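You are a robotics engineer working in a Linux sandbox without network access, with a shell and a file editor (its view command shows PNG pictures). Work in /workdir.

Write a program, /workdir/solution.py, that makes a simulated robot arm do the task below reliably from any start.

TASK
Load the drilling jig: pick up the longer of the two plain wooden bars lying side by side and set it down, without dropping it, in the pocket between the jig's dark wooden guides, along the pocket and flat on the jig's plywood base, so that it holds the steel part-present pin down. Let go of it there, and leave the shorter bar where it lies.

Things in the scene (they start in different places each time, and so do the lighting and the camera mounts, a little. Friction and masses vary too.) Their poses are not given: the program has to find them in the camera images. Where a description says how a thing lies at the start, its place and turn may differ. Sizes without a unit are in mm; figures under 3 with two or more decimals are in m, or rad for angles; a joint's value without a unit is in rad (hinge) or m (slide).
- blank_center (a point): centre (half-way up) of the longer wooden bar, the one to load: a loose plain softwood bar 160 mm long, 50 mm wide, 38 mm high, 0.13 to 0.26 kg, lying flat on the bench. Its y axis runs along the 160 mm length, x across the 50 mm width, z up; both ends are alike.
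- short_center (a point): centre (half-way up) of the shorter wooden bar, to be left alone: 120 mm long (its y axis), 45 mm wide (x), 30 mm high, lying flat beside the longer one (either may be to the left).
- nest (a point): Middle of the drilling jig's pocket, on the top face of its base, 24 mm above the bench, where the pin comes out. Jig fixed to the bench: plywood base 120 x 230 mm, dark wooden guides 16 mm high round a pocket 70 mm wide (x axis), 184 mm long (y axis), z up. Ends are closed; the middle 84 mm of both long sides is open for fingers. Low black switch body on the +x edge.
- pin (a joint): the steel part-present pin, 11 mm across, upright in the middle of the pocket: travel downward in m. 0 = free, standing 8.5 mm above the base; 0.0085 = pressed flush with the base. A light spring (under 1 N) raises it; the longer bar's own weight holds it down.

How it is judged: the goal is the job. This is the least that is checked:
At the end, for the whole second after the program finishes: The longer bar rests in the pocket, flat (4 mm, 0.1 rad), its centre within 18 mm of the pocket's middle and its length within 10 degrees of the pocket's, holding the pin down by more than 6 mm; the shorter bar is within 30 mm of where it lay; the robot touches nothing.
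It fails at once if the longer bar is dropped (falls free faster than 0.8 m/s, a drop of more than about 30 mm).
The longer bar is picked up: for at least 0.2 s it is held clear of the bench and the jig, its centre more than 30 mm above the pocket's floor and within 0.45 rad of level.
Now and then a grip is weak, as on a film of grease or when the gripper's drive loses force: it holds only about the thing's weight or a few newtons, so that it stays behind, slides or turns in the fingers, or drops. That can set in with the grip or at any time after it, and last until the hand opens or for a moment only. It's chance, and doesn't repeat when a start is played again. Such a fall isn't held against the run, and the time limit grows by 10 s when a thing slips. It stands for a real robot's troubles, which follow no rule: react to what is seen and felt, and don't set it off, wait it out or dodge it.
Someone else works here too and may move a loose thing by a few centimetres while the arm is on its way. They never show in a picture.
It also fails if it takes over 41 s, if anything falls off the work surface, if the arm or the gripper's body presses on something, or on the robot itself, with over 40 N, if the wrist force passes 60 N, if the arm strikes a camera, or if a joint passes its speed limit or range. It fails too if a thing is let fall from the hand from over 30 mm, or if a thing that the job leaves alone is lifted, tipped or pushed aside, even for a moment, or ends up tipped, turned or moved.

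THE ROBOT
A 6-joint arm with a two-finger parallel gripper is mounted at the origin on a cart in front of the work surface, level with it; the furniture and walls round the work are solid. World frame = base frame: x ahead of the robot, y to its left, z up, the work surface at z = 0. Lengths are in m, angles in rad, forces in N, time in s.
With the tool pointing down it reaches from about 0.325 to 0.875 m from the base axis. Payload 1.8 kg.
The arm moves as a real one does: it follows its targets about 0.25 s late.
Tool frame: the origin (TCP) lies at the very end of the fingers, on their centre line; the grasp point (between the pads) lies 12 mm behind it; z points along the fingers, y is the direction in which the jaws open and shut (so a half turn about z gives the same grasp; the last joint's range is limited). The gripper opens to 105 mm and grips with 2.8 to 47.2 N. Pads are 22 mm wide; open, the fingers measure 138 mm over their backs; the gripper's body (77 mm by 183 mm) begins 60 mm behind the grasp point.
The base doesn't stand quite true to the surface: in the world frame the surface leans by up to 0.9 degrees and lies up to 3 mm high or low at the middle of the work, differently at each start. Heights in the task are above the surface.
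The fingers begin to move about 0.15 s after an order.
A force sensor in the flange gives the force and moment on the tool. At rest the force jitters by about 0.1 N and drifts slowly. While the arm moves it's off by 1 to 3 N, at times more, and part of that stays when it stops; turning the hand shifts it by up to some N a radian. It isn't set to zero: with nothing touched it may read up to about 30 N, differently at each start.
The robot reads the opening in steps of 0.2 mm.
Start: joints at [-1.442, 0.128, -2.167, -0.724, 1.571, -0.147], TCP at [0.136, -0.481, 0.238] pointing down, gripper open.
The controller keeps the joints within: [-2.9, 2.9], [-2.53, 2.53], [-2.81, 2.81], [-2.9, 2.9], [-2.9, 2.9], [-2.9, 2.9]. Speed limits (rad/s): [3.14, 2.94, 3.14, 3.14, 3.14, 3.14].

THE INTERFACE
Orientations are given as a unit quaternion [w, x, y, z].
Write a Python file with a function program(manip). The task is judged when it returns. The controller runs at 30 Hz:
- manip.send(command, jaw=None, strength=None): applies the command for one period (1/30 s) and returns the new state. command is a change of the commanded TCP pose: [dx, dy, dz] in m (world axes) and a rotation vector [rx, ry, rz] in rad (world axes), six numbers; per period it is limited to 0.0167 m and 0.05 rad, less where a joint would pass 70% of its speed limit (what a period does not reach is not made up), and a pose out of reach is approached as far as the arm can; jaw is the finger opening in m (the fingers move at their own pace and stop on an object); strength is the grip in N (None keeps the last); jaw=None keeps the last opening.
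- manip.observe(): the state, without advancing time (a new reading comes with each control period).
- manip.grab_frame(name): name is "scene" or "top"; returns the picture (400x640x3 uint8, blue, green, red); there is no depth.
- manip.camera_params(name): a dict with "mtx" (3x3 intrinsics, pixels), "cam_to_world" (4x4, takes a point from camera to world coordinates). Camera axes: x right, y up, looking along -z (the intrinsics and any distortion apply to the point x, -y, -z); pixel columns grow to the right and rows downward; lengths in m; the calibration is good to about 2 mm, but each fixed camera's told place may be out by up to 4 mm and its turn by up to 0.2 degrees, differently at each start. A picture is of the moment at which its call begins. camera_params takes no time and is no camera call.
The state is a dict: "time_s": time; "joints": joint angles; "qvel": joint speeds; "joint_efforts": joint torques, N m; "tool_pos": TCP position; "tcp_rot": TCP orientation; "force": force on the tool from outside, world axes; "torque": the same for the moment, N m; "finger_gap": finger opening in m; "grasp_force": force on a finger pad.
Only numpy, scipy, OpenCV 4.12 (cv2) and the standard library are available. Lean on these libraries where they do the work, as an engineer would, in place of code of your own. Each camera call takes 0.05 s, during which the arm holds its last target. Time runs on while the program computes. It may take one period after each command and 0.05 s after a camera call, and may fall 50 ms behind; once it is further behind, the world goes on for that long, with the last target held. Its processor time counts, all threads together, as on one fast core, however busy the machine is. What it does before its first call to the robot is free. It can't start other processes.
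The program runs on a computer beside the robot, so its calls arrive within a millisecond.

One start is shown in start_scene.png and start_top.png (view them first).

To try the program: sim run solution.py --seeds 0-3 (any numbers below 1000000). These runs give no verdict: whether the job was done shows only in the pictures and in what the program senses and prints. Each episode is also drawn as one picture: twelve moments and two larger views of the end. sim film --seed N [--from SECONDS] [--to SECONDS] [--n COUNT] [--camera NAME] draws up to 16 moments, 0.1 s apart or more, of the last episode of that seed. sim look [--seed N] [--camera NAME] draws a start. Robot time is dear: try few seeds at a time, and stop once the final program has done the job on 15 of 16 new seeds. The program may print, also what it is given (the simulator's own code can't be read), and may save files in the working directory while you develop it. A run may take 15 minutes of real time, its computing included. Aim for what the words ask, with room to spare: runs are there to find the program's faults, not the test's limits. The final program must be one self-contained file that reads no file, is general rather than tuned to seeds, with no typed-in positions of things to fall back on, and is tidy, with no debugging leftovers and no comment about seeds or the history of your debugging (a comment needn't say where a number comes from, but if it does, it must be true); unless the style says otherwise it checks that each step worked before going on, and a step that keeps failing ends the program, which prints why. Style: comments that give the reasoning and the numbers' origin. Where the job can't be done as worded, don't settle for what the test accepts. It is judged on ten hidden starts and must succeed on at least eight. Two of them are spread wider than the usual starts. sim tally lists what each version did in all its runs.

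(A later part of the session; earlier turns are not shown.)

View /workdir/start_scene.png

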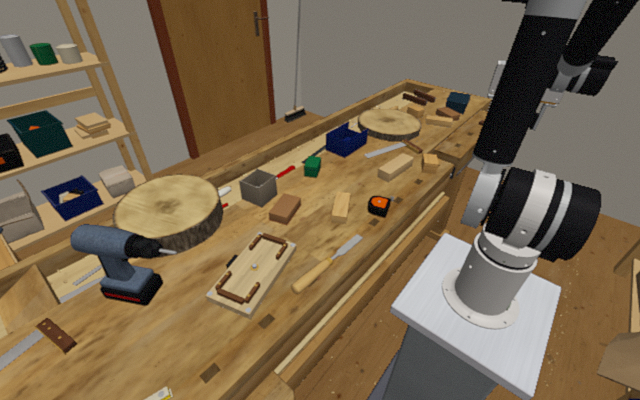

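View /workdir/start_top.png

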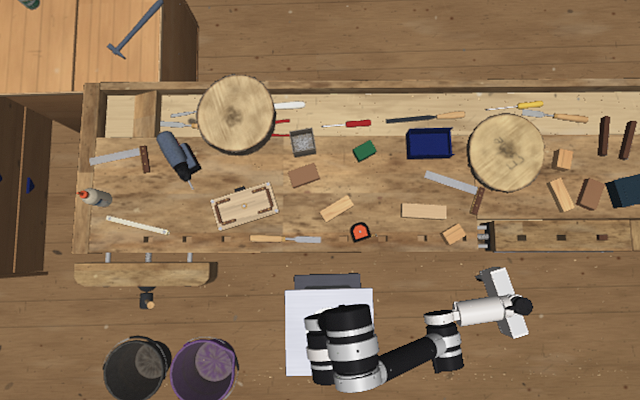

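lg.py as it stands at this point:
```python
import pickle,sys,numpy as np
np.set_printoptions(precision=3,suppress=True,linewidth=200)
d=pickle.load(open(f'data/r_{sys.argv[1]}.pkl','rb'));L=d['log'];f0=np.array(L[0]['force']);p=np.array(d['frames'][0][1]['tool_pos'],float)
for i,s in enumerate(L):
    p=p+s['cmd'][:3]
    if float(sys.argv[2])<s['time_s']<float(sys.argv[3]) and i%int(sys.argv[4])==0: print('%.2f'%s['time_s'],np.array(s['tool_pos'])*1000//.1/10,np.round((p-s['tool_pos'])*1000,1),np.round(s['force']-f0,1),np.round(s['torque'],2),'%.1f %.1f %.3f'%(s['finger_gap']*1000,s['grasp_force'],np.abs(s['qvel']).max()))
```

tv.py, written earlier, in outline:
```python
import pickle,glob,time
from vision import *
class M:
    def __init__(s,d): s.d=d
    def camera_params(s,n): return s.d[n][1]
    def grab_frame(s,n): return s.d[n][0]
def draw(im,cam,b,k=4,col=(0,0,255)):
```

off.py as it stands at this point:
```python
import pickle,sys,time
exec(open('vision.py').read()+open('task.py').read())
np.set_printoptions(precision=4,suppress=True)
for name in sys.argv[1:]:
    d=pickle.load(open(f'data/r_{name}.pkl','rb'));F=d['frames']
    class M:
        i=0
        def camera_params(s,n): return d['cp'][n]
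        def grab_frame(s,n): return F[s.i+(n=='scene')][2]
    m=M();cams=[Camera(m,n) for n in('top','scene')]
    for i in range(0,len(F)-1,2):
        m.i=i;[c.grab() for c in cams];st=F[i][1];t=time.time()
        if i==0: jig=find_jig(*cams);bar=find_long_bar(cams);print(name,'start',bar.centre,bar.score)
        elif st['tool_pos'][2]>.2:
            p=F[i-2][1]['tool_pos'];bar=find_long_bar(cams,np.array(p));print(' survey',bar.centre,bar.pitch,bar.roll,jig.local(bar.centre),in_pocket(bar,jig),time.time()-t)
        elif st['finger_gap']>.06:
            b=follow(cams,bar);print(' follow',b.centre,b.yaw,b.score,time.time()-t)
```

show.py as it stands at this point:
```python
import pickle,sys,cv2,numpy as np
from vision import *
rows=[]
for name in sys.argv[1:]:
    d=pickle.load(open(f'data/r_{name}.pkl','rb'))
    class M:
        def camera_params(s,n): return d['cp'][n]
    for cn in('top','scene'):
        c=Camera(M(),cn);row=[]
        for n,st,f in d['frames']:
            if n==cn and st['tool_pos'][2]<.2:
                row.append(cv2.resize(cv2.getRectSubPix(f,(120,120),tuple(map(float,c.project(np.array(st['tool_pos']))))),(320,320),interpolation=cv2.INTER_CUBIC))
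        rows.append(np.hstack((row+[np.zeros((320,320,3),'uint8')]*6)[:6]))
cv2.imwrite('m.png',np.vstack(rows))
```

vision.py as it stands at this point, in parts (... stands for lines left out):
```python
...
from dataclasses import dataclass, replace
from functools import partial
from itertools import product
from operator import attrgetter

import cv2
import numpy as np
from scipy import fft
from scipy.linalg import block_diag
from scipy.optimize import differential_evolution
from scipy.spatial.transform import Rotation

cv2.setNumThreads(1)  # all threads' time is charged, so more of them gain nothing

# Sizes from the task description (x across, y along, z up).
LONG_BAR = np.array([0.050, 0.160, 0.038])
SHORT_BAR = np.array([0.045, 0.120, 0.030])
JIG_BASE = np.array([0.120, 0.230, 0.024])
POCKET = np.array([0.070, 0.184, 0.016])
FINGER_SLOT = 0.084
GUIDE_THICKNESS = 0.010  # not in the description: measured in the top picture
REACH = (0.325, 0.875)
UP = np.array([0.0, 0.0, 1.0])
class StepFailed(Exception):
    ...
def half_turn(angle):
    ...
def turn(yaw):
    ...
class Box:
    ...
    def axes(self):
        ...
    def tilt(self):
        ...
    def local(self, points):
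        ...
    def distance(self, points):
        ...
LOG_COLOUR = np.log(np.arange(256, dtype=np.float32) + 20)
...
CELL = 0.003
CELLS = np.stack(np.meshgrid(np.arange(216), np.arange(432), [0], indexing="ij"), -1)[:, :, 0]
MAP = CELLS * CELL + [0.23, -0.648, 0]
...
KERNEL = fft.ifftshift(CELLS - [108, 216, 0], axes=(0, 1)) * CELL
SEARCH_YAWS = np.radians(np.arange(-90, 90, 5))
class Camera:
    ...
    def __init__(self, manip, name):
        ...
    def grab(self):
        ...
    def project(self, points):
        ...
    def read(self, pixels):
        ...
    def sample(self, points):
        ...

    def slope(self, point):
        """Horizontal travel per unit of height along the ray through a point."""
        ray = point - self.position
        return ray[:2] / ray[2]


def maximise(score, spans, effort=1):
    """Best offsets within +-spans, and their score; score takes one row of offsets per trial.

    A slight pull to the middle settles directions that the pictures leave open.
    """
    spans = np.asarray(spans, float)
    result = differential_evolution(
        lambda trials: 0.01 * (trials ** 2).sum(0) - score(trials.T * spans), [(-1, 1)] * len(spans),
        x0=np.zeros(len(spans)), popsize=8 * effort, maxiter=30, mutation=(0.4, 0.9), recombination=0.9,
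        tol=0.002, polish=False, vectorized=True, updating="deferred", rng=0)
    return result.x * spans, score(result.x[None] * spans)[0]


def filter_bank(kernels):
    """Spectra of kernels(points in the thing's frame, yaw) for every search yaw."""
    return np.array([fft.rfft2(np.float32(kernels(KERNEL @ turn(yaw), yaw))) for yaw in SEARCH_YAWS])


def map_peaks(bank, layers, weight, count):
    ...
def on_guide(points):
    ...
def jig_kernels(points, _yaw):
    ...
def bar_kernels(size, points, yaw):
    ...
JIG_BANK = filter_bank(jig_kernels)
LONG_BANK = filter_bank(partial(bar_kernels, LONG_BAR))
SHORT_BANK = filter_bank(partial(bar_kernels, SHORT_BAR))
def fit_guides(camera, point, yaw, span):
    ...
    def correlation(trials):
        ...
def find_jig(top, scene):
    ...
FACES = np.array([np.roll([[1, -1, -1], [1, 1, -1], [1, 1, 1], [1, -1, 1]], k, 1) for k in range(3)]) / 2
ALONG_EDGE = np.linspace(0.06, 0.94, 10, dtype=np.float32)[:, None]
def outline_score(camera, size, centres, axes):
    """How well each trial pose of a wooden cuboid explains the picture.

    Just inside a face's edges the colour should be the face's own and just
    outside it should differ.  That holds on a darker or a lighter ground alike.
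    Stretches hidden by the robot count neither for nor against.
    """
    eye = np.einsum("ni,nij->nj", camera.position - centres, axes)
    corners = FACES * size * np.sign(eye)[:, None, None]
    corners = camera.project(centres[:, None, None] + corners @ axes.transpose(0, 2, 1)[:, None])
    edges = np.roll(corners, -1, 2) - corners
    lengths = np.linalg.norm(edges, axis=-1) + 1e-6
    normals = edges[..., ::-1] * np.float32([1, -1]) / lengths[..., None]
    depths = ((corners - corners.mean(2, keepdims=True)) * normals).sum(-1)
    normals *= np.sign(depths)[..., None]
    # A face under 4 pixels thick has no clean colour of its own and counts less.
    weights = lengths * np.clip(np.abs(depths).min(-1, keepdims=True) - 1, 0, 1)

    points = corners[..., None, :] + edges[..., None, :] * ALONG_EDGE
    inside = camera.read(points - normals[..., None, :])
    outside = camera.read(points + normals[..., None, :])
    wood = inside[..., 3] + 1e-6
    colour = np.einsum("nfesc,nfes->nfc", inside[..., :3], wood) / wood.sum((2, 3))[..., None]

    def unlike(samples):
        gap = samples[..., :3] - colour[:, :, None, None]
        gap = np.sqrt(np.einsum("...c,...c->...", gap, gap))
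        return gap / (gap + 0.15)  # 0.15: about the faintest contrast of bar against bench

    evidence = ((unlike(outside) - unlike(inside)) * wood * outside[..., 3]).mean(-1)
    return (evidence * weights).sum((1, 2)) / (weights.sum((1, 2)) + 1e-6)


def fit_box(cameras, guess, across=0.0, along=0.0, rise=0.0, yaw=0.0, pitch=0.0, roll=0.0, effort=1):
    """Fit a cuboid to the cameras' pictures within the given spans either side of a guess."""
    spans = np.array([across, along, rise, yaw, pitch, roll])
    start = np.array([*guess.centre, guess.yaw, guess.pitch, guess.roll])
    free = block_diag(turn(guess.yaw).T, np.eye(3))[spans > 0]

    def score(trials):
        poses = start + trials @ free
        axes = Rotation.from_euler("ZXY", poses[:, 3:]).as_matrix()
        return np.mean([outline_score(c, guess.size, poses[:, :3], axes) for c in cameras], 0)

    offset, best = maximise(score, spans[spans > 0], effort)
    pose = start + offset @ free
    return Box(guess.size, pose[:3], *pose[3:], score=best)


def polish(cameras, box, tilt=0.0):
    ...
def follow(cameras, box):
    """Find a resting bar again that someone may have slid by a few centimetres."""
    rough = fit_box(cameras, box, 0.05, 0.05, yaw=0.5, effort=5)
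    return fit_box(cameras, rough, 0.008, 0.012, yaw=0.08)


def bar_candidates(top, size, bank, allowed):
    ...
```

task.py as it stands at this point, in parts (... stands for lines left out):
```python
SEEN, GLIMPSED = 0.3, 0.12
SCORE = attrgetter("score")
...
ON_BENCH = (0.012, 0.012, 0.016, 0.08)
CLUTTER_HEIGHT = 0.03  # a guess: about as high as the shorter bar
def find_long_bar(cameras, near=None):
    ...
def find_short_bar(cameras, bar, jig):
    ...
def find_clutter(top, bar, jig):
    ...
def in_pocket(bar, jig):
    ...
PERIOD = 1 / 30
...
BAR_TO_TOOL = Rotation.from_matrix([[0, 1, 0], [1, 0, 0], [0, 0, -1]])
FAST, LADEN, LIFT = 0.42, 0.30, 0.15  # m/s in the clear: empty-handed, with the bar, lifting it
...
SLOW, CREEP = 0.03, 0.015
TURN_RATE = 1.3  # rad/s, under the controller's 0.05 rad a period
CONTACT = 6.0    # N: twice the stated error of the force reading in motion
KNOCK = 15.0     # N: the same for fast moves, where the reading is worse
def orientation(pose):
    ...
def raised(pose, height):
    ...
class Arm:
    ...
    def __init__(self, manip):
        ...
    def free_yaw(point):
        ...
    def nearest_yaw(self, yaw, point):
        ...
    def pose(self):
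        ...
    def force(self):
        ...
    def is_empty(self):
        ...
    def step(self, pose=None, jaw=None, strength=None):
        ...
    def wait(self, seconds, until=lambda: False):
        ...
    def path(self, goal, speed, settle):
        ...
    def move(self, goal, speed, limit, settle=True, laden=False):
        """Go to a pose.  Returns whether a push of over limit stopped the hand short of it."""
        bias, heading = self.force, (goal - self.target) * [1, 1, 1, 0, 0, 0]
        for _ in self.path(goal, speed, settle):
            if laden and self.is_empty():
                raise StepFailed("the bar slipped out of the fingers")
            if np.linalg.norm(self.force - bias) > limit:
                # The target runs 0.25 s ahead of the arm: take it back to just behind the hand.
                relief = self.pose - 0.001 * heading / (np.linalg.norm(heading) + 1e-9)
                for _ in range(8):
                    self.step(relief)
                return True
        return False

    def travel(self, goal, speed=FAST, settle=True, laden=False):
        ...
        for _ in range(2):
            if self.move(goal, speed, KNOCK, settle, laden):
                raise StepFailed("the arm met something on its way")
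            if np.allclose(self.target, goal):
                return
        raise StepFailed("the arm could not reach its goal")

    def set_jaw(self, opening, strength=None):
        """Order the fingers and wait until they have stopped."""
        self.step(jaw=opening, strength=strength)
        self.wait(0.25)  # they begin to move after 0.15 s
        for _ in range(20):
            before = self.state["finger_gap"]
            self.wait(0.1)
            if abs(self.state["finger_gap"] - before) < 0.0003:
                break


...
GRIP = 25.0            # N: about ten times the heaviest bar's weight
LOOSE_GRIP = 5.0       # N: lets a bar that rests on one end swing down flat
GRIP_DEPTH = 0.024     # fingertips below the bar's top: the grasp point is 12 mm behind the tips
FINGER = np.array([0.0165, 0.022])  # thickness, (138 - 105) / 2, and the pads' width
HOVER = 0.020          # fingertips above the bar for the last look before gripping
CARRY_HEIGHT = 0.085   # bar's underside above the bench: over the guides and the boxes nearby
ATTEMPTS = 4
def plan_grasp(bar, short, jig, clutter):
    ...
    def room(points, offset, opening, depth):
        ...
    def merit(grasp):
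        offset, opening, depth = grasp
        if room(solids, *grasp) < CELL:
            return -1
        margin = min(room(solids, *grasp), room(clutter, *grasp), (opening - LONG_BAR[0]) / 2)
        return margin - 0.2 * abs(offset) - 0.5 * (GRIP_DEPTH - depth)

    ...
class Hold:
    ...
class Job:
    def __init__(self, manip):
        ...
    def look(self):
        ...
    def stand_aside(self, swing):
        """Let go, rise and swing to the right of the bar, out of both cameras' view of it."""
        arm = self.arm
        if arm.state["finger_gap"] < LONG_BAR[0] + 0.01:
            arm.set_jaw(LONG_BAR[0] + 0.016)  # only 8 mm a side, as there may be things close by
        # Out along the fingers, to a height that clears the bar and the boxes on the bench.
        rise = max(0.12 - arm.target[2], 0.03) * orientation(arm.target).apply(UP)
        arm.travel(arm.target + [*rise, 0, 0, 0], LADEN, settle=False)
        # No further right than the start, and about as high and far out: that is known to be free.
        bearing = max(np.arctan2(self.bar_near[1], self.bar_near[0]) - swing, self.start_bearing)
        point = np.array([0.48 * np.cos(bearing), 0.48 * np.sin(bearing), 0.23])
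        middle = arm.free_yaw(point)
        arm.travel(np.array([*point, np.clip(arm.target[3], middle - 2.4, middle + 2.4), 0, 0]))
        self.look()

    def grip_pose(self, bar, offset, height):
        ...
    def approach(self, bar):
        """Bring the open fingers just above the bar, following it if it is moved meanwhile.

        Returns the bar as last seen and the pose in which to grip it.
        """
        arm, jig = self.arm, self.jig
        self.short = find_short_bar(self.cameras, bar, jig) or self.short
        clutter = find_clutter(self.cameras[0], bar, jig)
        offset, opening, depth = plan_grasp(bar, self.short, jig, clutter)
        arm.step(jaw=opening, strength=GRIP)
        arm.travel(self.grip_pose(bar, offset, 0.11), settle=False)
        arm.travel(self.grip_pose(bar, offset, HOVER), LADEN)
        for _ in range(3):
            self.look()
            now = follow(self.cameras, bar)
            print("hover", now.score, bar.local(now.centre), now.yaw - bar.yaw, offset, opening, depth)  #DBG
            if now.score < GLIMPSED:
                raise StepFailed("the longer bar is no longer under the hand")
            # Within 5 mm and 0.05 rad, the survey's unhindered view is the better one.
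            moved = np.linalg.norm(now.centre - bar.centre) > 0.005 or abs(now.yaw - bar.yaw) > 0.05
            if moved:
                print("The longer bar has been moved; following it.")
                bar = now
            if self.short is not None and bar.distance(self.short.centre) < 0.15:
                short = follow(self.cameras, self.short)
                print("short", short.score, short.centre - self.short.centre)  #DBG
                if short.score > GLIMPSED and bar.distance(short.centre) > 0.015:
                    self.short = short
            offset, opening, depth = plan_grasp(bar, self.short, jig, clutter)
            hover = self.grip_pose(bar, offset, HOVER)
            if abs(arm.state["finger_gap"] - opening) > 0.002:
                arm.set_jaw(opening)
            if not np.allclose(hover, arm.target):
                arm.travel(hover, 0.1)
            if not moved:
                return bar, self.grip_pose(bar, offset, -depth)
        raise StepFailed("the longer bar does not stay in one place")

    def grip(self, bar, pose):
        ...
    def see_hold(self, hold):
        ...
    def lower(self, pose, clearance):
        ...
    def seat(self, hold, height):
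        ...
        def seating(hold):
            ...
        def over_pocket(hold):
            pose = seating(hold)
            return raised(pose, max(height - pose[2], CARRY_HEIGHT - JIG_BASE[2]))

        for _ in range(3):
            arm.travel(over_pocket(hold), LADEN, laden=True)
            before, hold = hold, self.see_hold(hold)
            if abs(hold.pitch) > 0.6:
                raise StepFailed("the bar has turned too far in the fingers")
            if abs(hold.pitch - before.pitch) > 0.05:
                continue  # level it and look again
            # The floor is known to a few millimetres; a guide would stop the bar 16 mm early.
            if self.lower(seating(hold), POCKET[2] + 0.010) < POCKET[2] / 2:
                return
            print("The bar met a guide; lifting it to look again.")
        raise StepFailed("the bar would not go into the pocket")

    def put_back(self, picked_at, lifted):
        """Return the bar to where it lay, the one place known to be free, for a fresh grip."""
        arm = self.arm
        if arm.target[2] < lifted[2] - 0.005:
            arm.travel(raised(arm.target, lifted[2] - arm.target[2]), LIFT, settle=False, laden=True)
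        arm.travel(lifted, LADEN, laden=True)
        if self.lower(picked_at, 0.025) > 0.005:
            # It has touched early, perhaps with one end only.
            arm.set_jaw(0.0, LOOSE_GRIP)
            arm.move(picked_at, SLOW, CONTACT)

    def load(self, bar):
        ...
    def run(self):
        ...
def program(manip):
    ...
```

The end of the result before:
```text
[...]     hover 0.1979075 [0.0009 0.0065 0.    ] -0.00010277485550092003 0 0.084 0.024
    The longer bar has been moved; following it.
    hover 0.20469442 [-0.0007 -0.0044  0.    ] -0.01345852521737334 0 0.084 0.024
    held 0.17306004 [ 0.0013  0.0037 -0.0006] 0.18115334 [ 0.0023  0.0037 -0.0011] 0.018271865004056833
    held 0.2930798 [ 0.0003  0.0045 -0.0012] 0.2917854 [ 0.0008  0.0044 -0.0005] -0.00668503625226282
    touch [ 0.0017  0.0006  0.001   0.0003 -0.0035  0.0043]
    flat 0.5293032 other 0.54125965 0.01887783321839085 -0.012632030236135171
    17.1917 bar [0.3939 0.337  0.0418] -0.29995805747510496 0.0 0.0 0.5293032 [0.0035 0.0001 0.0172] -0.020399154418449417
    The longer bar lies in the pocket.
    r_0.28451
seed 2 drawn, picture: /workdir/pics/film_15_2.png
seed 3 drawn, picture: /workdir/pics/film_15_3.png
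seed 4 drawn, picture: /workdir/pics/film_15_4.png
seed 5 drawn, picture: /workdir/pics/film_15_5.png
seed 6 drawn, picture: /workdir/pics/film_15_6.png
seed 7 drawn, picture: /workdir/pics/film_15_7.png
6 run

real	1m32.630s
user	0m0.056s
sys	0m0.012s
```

```bash
cd /workdir; python3 lg.py 0.27065 6.4 9 1; python3 show.py 0.27065 0.28451 0.30952; sim film --seed 3 --from 6.4 --to 7.9 --n 4
```

View /workdir/m.png

View /workdir/pics/film_15_3.png

```text
6.43 [ 419.9 -215.4   49.4] [ 1.3 -0.4 -5.7] [ 0.1 -2.7 -0.1] [-0.01 -0.    0.03] 84.1 0.0 0.113
6.47 [ 420.1 -215.5   48.8] [ 1.2 -0.3 -6. ] [ 0.2 -2.4  0.1] [-0.03 -0.    0.03] 84.1 0.0 0.125
6.50 [ 420.2 -215.6   48.1] [ 1.  -0.2 -6.3] [ 0.  -2.2  0.1] [-0.   -0.01  0.02] 84.1 0.0 0.124
6.53 [ 420.3 -215.6   47.2] [ 1.  -0.2 -6.4] [-0.4 -2.3  0.6] [-0.01 -0.01  0.02] 84.1 0.0 0.116
6.57 [ 420.3 -215.6   46.4] [ 1.  -0.2 -6.5] [ 0.  -2.1  0.5] [-0.02 -0.01  0.04] 84.1 0.0 0.114
6.60 [ 420.3 -215.6   45.5] [ 0.9 -0.1 -6.6] [ 0.1 -2.3  0.7] [-0.03 -0.01  0.06] 84.1 0.0 0.115
6.63 [ 420.3 -215.7   44.6] [ 0.9 -0.1 -6.7] [ 0.6 -1.7  0.2] [-0.01 -0.02  0.03] 84.1 0.0 0.114
6.67 [ 420.5 -215.8   43.8] [ 0.7  0.  -6.9] [ 0.4 -2.5  0.5] [-0.04 -0.01  0.03] 84.1 0.0 0.114
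6.70 [ 420.8 -216.    43.1] [ 0.4  0.2 -7.1] [-0.1 -2.4  0.3] [-0.02 -0.02  0.02] 84.1 0.0 0.115
6.73 [ 421.  -216.2   42.3] [ 0.2  0.4 -7.3] [ 0.4 -2.3  0.1] [-0.02 -0.03  0.02] 84.1 0.0 0.115
6.77 [ 421.2 -216.3   41.4] [ 0.1  0.5 -7.5] [ 0.4 -2.2  0.1] [-0.03 -0.03  0.01] 84.1 0.0 0.110
6.80 [ 421.2 -216.3   40.5] [ 0.   0.5 -7.5] [-0.2 -2.9 -0.2] [-0.03 -0.02  0.03] 84.1 0.0 0.109
6.83 [ 421.2 -216.3   39.6] [ 0.   0.5 -7.6] [-0.7 -2.4  0.1] [-0.02 -0.01  0.02] 84.1 0.0 0.109
6.87 [ 421.2 -216.3   38.7] [ 0.   0.5 -7.7] [-0.  -2.5 -0.2] [-0.03 -0.01  0.02] 84.1 0.0 0.109
6.90 [ 421.2 -216.3   37.8] [ 0.   0.5 -7.7] [ 0.1 -2.6 -0.4] [-0.01 -0.01  0.01] 84.1 0.0 0.111
6.93 [ 421.2 -216.3   36.8] [-0.   0.6 -7.7] [ 0.2 -2.4  0.2] [-0.03 -0.01  0.01] 84.1 0.0 0.110
6.97 [ 421.2 -216.3   35.9] [-0.   0.6 -7.8] [ 0.1 -2.3  0. ] [-0.03 -0.02  0.  ] 84.1 0.0 0.109
7.00 [ 421.3 -216.4   34.9] [-0.   0.6 -7.8] [ 0.3 -2.8  0.3] [-0.02 -0.01  0.01] 84.1 0.0 0.110
7.03 [ 421.3 -216.4   34. ] [-0.   0.6 -7.8] [-0.  -3.  -0.2] [-0.02 -0.02  0.03] 84.1 0.0 0.109
7.07 [ 421.7 -216.6   33.6] [-0.5  0.8 -8.4] [-6.4 -0.2 25. ] [1.73 1.57 0.28] 84.1 12.3 0.220
7.10 [ 422.6 -217.3   33.8] [-0.9  0.7  0.8] [-6.8  0.3 29.5] [2.02 1.78 0.29] 84.1 14.8 0.195
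7.13 [ 423.5 -217.9   33.9] [-1.7  1.2  0.7] [-8.9  1.  39.1] [2.67 2.41 0.4 ] 84.1 20.1 0.144
7.17 [ 424.  -218.2   34. ] [-2.3  1.6  0.6] [-10.    1.2  44.6] [2.95 2.66 0.42] 84.1 22.5 0.041
7.20 [ 424.2 -218.4   34. ] [-2.5  1.8  0.6] [-9.1  1.4 40.1] [2.68 2.39 0.39] 84.1 20.2 0.009
7.23 [ 424.3 -218.4   34. ] [-2.5  1.8  0.6] [-8.3  1.3 38.7] [2.69 2.25 0.35] 84.1 19.5 0.021
7.27 [ 424.3 -218.4   34. ] [-2.5  1.8  0.6] [-7.8  1.8 36.7] [2.61 2.12 0.31] 84.1 18.5 0.006
7.30 [ 424.2 -218.4   34.1] [-2.5  1.8  0.5] [-5.5  1.2 26.6] [1.97 1.48 0.19] 84.1 13.5 0.030
7.33 [ 424.2 -218.4   34.1] [-2.5  1.8  0.5] [-0.5 -2.  20.3] [1.13 0.36 0.02] 84.1 10.3 0.051
7.37 [ 424.2 -218.4   34.2] [-2.4  1.8  0.6] [ 1.  -2.2 14.5] [ 0.73  0.05 -0.05] 84.1 7.4 0.068
7.40 [ 424.1 -218.4   34.1] [-2.4  1.7  1.2] [ 2.7 -3.2 10.1] [ 0.39 -0.38 -0.1 ] 84.1 5.4 0.062
7.43 [ 424.  -218.3   34.1] [-2.3  1.7  2.9] [ 2.3 -3.   8.5] [ 0.29 -0.32 -0.08] 83.9 4.5 0.052
7.47 [ 423.9 -218.2   34.1] [-2.1  1.6  6. ] [ 1.9 -3.2  7.6] [ 0.23 -0.28 -0.06] 83.9 4.1 0.047
7.50 [ 423.7 -218.1   34.1] [-1.9  1.5 10.7] [ 2.  -3.5  5.9] [ 0.12 -0.26 -0.06] 83.9 3.1 0.071
7.53 [ 423.3 -217.8   34. ] [-1.6  1.3 17.2] [ 1.6 -3.2  2.6] [ 0.04 -0.2  -0.05] 83.9 1.5 0.122
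7.57 [ 422.8 -217.5   34.1] [ 0.3 -0.2  1.3] [ 0.4 -2.8 -1. ] [-0.03 -0.    0.04] 83.9 0.0 0.206
7.60 [ 422.3 -217.1   34.5] [ 1.1 -0.7 -1.5] [-0.1 -2.6 -0.9] [ 0.01 -0.    0.03] 84.1 0.0 0.236
7.63 [ 422.3 -217.3   35.9] [ 1.1 -0.5 -2.9] [ 0.2 -2.3 -1.1] [-0.01  0.02  0.02] 84.1 0.0 0.150
7.67 [ 422.9 -217.8   37.7] [ 0.4 -0.  -4.7] [ 0.1 -2.6  0.8] [-0.04 -0.03  0.01] 84.1 0.0 0.091
7.70 [ 423.3 -218.    38.5] [ 0.1  0.2 -5.5] [-0.  -2.6  0.2] [-0.02 -0.04  0.03] 84.1 0.0 0.013
7.73 [ 423.2 -218.    38.4] [ 0.1  0.2 -5.4] [-0.  -2.7 -0.9] [-0.02 -0.    0.03] 84.1 0.0 0.005
7.77 [ 423.3 -218.    38.5] [ 0.1  0.2 -5.4] [ 0.4 -2.6 -0.3] [-0.03 -0.04  0.02] 84.1 0.0 0.003
7.80 [ 423.2 -218.    38.3] [ 0.2  0.1 -5.2] [ 0.1 -3.1 -0.4] [-0.02 -0.    0.02] 84.1 0.0 0.022
picture: /workdir/pics/part_0_3.png
```

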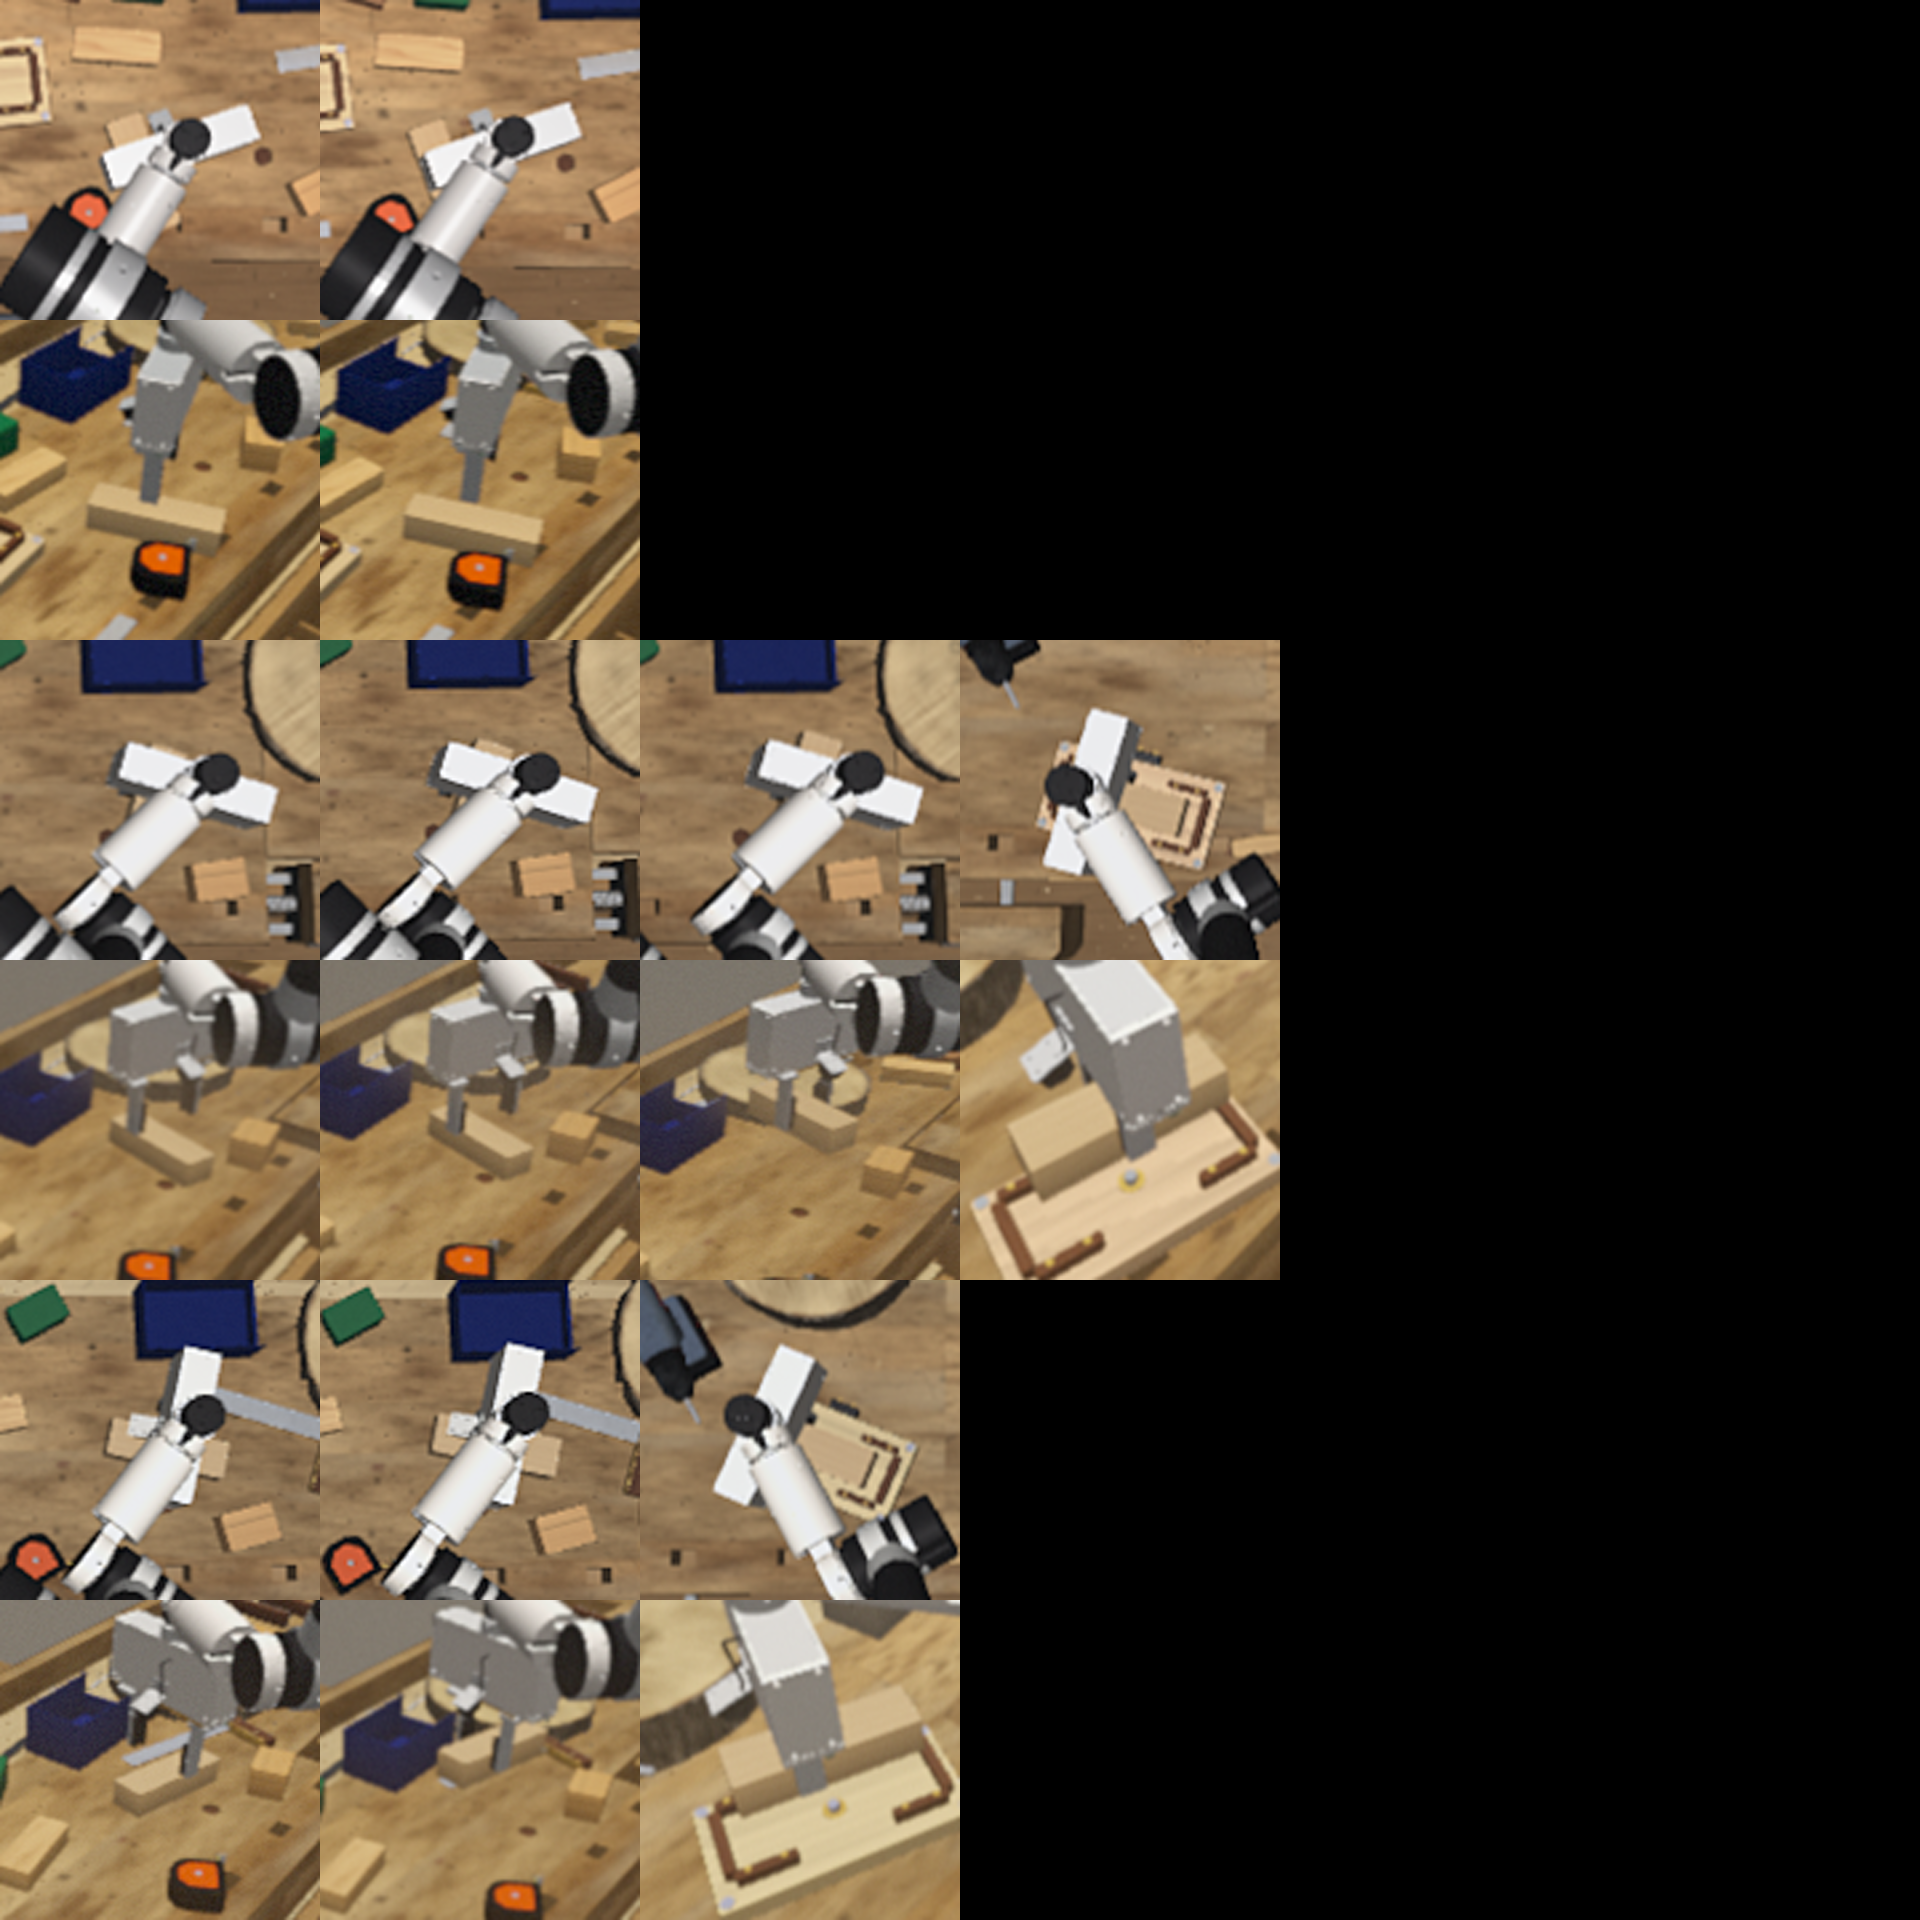

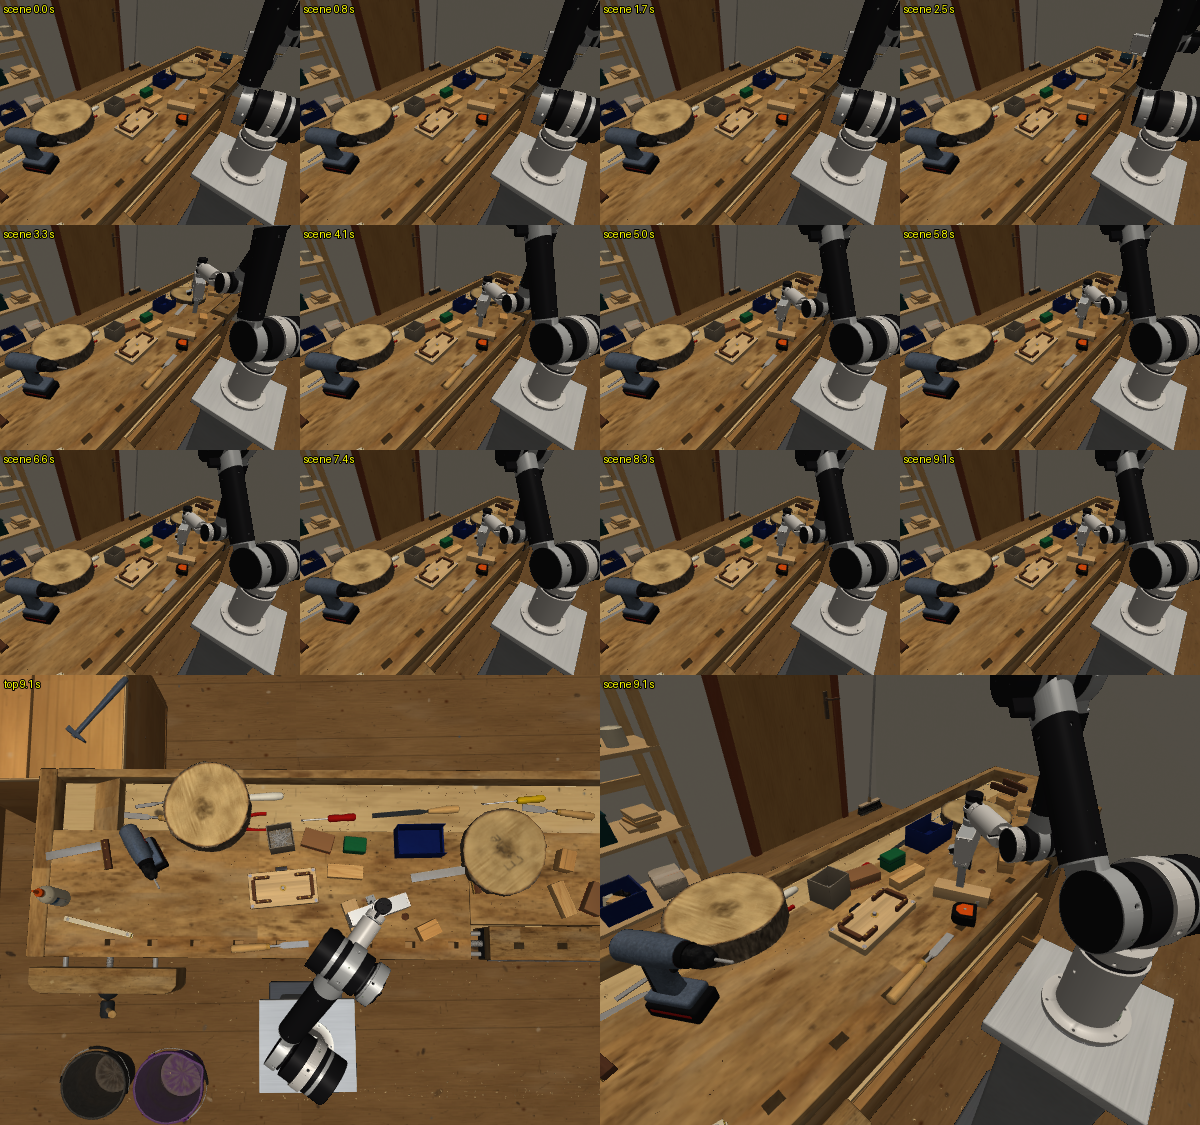

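```bash
cd /workdir; cat > amb.py <<'E'
import pickle,sys,time
exec(open('vision.py').read()+open('task.py').read())
from tv import crop
np.set_printoptions(precision=3,suppress=True,linewidth=200)
out=[]
for name in sys.argv[1:]:
    d=pickle.load(open(f'data/r_{name}.pkl','rb'));F=d['frames']
    class M:
        i=0
        def camera_params(s,n): return d['cp'][n]
        def grab_frame(s,n): return F[s.i+(n=='scene')][2]
    m=M();cams=[Camera(m,n) for n in('top','scene')];[c.grab() for c in cams]
    jig=find_jig(*cams);bar=find_long_bar(cams);m.i=2;[c.grab() for c in cams]
    g=np.arange(-.06,.0601,.002);G=np.stack(np.meshgrid(g,g,[0.],indexing='ij'),-1).reshape(-1,3)
    S=[outline_score(c,LONG_BAR,bar.centre+G@bar.axes.T,np.tile(bar.axes,(len(G),1,1))).reshape(61,61) for c in cams]
    print(name,np.mean(S,0).max(1)[::2],G[np.mean(S,0).argmax()],np.mean(S,0).max())
    b=follow(cams,bar);print(bar.local(b.centre),b.score)
    out.append(np.vstack([cv2.applyColorMap(cv2.resize(np.uint8(np.clip(s*400,0,255)),(304,304)),cv2.COLORMAP_JET) for s in S]+[crop(F[3][2],cams[1],[b],r=38)]))
cv2.imwrite('m.png',np.hstack(out))
E
OMP_NUM_THREADS=1 python3 amb.py 0.27065 0.28451 0.30952 0.29241 0.27457
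```

View /workdir/m.png

```text
0.27065 [0.031 0.023 0.024 0.027 0.032 0.02  0.023 0.063 0.149 0.305 0.182 0.028 0.033 0.029 0.03  0.027 0.034 0.035 0.027 0.02  0.039 0.14  0.201 0.137 0.056 0.046 0.044 0.046 0.049 0.047 0.038] [-0.024 -0.006  0.   ] 0.3046052
[0.027 0.002 0.   ] 0.20905614
0.28451 [0.073 0.079 0.08  0.074 0.055 0.038 0.026 0.023 0.028 0.03  0.029 0.04  0.042 0.043 0.133 0.189 0.128 0.053 0.033 0.017 0.018 0.024 0.028 0.043 0.041 0.054 0.086 0.116 0.063 0.047 0.059] [0.    0.006 0.   ] 0.18938918
[0.001 0.006 0.   ] 0.1979075
0.30952 [0.041 0.07  0.062 0.08  0.051 0.063 0.068 0.058 0.021 0.021 0.027 0.027 0.021 0.013 0.165 0.295 0.166 0.023 0.046 0.046 0.029 0.032 0.038 0.039 0.042 0.026 0.041 0.047 0.067 0.052 0.045] [0. 0. 0.] 0.29450288
[-0.001 -0.     0.   ] 0.31980556
0.29241 [0.042 0.073 0.069 0.049 0.028 0.024 0.012 0.044 0.065 0.04  0.035 0.046 0.04  0.03  0.105 0.15  0.106 0.037 0.045 0.039 0.034 0.052 0.058 0.043 0.043 0.042 0.039 0.052 0.049 0.024 0.039] [0.002 0.002 0.   ] 0.16299823
[0.002 0.001 0.   ] 0.16980031
0.27457 [0.036 0.043 0.038 0.04  0.04  0.061 0.057 0.056 0.09  0.058 0.018 0.022 0.015 0.016 0.023 0.032 0.044 0.03  0.013 0.159 0.31  0.156 0.05  0.032 0.049 0.029 0.023 0.028 0.037 0.043 0.043] [0.02  0.002 0.   ] 0.31045812
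[0.019 0.001 0.   ] 0.31920132
```

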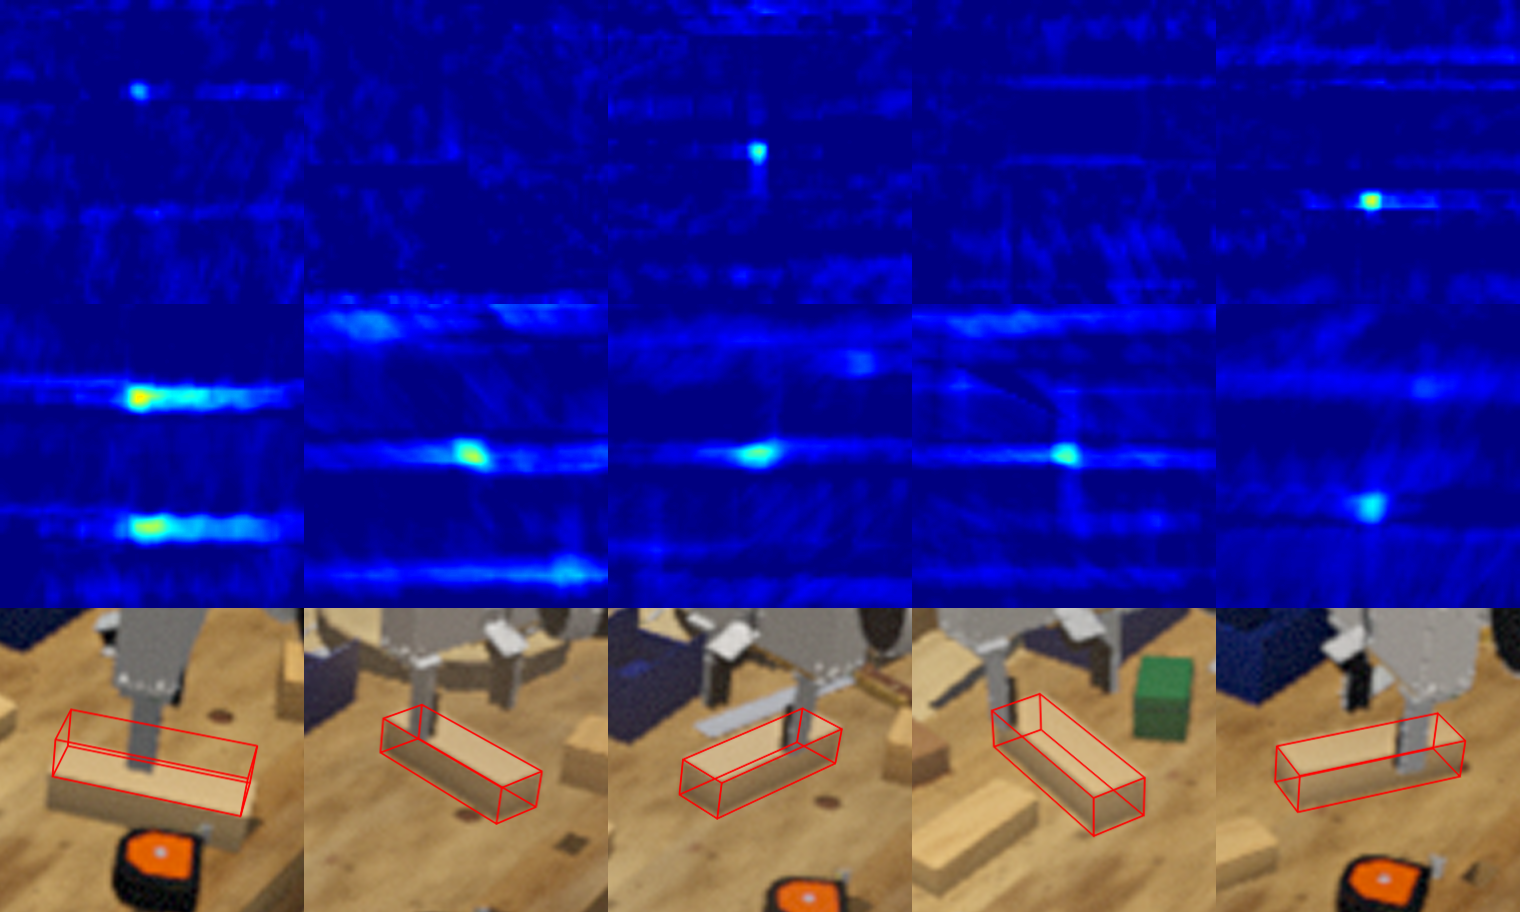

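```bash
cd /workdir; python3 - <<'E'
def rep(a,b):
    global t
    assert a in t,a
    t=t.replace(a,b)
t=open('vision.py').read()
a=t.index("def maximise");b=t.index("def filter_bank")
t=t[:a]+'''def maximise(score, spans, scouts=256):
    """Best offsets within +-spans, and their score; score takes one row of offsets per trial.

    The peaks are only a pixel or two wide, so the search starts from the best of
    many evenly spread scouts.  A slight pull to the middle settles directions
    that the pictures leave open.
    """
    spans = np.asarray(spans, float)

    def cost(trials):
        return 0.01 * (trials ** 2).sum(0) - score(trials.T * spans)

    trials = 2 * qmc.Sobol(len(spans), scramble=False).random(scouts) - 1  # includes the middle
    costs = np.concatenate([cost(batch.T) for batch in np.split(trials, scouts // 128)])
    result = differential_evolution(
        cost, [(-1, 1)] * len(spans), init=trials[np.argsort(costs)[:7 * len(spans)]], maxiter=25,
        mutation=(0.4, 0.9), recombination=0.9, tol=0.003, polish=False, vectorized=True,
        updating="deferred", rng=0)
    return result.x * spans, score(result.x[None] * spans)[0]


'''+t[b:]
rep("import Rotation\n","import Rotation\nfrom scipy.stats import qmc\n")
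rep("roll=0.0, effort=1","roll=0.0, scouts=256")
rep("spans[spans > 0], effort","spans[spans > 0], scouts")
rep("yaw=0.5, effort=5","yaw=0.4, scouts=4096")
rep('''    return (evidence * weights)''','''    # The light comes from above.  A side lighter than the top means that the model's side
    # lies on the real top, one face's width off, so that side earns nothing.
    top_green = np.take_along_axis(colour[..., 1], np.abs(axes[:, 2]).argmax(1)[:, None], 1)
    evidence *= np.clip(1 + (top_green - colour[..., 1]) / 0.1, 0, 1)[..., None]
    return (evidence * weights)''')
open('vision.py','w').write(t)
t=open('task.py').read()
rep("effort=3","scouts=4096");rep("effort=4","scouts=2048")
rep('''                relief = self.pose - 0.001 * heading / (np.linalg.norm(heading) + 1e-9)
''','''                # A bar that has been set down should stay down; bare fingers back well off.
                back = 0.001 if laden else 0.008
                relief = self.pose - back * heading / (np.linalg.norm(heading) + 1e-9)
''')
rep('''    def set_jaw''','''    def withdraw(self, distance, speed):
        """Back out along the fingers.  Unwatched: the way is free, and ending a contact reads like a push."""
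        offset = distance * orientation(self.target).apply(UP)
        self.move(self.target + [*offset, 0, 0, 0], speed, np.inf, settle=False)

    def set_jaw''')
rep('''        # Out along the fingers, to a height that clears the bar and the boxes on the bench.
        rise = max(0.12 - arm.target[2], 0.03) * orientation(arm.target).apply(UP)
        arm.travel(arm.target + [*rise, 0, 0, 0], LADEN, settle=False)
''','''        arm.withdraw(max(0.13 - arm.target[2], 0.03), LADEN)  # clear of the bar and of the boxes on the bench
''')
rep('''            print("The bar met a guide; lifting it to look again.")
''','''            print("The bar met a guide; lifting it to look again.")
            arm.withdraw(0.03, LIFT)
''')
rep("arm.travel(raised(arm.target, lifted[2] - arm.target[2]), LIFT, settle=False, laden=True)","arm.withdraw(lifted[2] - arm.target[2], LIFT)")
rep('''            # Within 5 mm and 0.05 rad, the survey's unhindered view is the better one.
            moved = np.linalg.norm(now.centre - bar.centre) > 0.005 or abs(now.yaw - bar.yaw) > 0.05
''','''            # Smaller changes are within this half-hidden view's error and do not hinder the grip.
            across, along, _ = np.abs(bar.local(now.centre))
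            moved = across > 0.005 or along > 0.009 or abs(now.yaw - bar.yaw) > 0.05
''')
rep("0.2 * abs(offset)","0.3 * abs(offset)")
open('task.py','w').write(t)
E
cat > st.py <<'E'
import pickle,sys,time,glob
exec(open('vision.py').read()+open('task.py').read())
np.set_printoptions(precision=3,suppress=True,linewidth=200)
rng=np.random.default_rng(0)
for f in sorted(glob.glob('data/r_*')):
    d=pickle.load(open(f,'rb'));F=d['frames']
    class M:
        i=0
        def camera_params(s,n): return d['cp'][n]
        def grab_frame(s,n): return F[s.i+(n=='scene')][2]
    m=M();cams=[Camera(m,n) for n in('top','scene')];[c.grab() for c in cams]
    t=time.time();jig=find_jig(*cams);bar=find_long_bar(cams);t0=time.time()-t;m.i=2;[c.grab() for c in cams]
    b=follow(cams,bar);bad=[];t=time.time()
    for k in range(12):
        a=rng.uniform(0,7);g=replace(b,centre=b.centre+rng.uniform(.015,.045)*np.array([np.cos(a),np.sin(a),0]),yaw=b.yaw+rng.uniform(-.3,.3))
        r=follow(cams,g)
        if np.linalg.norm(r.centre-b.centre)>.004: bad.append((b.local(r.centre),round(float(r.score),2)))
    print(f,'%.2f %.2f'%(bar.score,t0),bar.local(b.centre),'%.2f'%b.score,bad,'%.2f'%((time.time()-t)/12))
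E
OMP_NUM_THREADS=1 python3 st.py;OMP_NUM_THREADS=1 python3 off.py 0.26893 0.29241 0.27457 0.28451| grep -v follow
```

```text
data/r_0.26893.pkl 0.53 1.37 [-0.  0.  0.] 0.36 [] 0.22
data/r_0.27065.pkl 0.60 0.55 [-0.024 -0.005  0.   ] 0.32 [] 0.21
data/r_0.27457.pkl 0.50 0.47 [0.019 0.001 0.   ] 0.32 [] 0.21
data/r_0.28451.pkl 0.51 1.46 [0.001 0.006 0.   ] 0.20 [] 0.22
data/r_0.29241.pkl 0.54 1.20 [0.001 0.001 0.   ] 0.17 [] 0.22
data/r_0.29428.pkl 0.58 0.69 [ 0. -0.  0.] 0.40 [] 0.22
data/r_0.30952.pkl 0.55 1.08 [-0.  0.  0.] 0.32 [] 0.23
data/r_0.31371.pkl 0.59 0.73 [ 0. -0.  0.] 0.39 [] 0.22
0.26893 start [ 0.5612 -0.0022  0.0177] 0.5323542
flat 0.40708482 other 0.41195115 0.036481803632902814 -0.0038525323726323665
 survey [0.4631 0.2059 0.0424] 0.0 0.0 [ 0.0002 -0.0008  0.0178] True 0.832068681716919
0.29241 start [ 0.5523 -0.1486  0.015 ] 0.5356935
flat 0.47568655 other 0.50492376 0.023644624121291143 -0.04243628975071716
 survey [0.4991 0.1878 0.0401] 0.0 0.0 [ 0.0055 -0.002   0.0161] True 0.8263039588928223
0.27457 start [ 0.4605 -0.2613  0.0065] 0.5033393
flat 0.39061373 other 0.42023188 0.0015096791149495027 -0.005400248926000377
 survey [0.4885 0.1935 0.0357] 0.0 0.0 [ 0.0041 -0.0016  0.0133] True 0.8717515468597412
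0.28451 start [ 0.4647 -0.3957  0.0119] 0.5062528
flat 0.52879566 other 0.53935623 0.020028968316803748 -0.006001305889416934
 survey [0.3941 0.3368 0.0414] 0.0 0.0 [0.0037 0.0002 0.0167] True 0.8081300258636475
```

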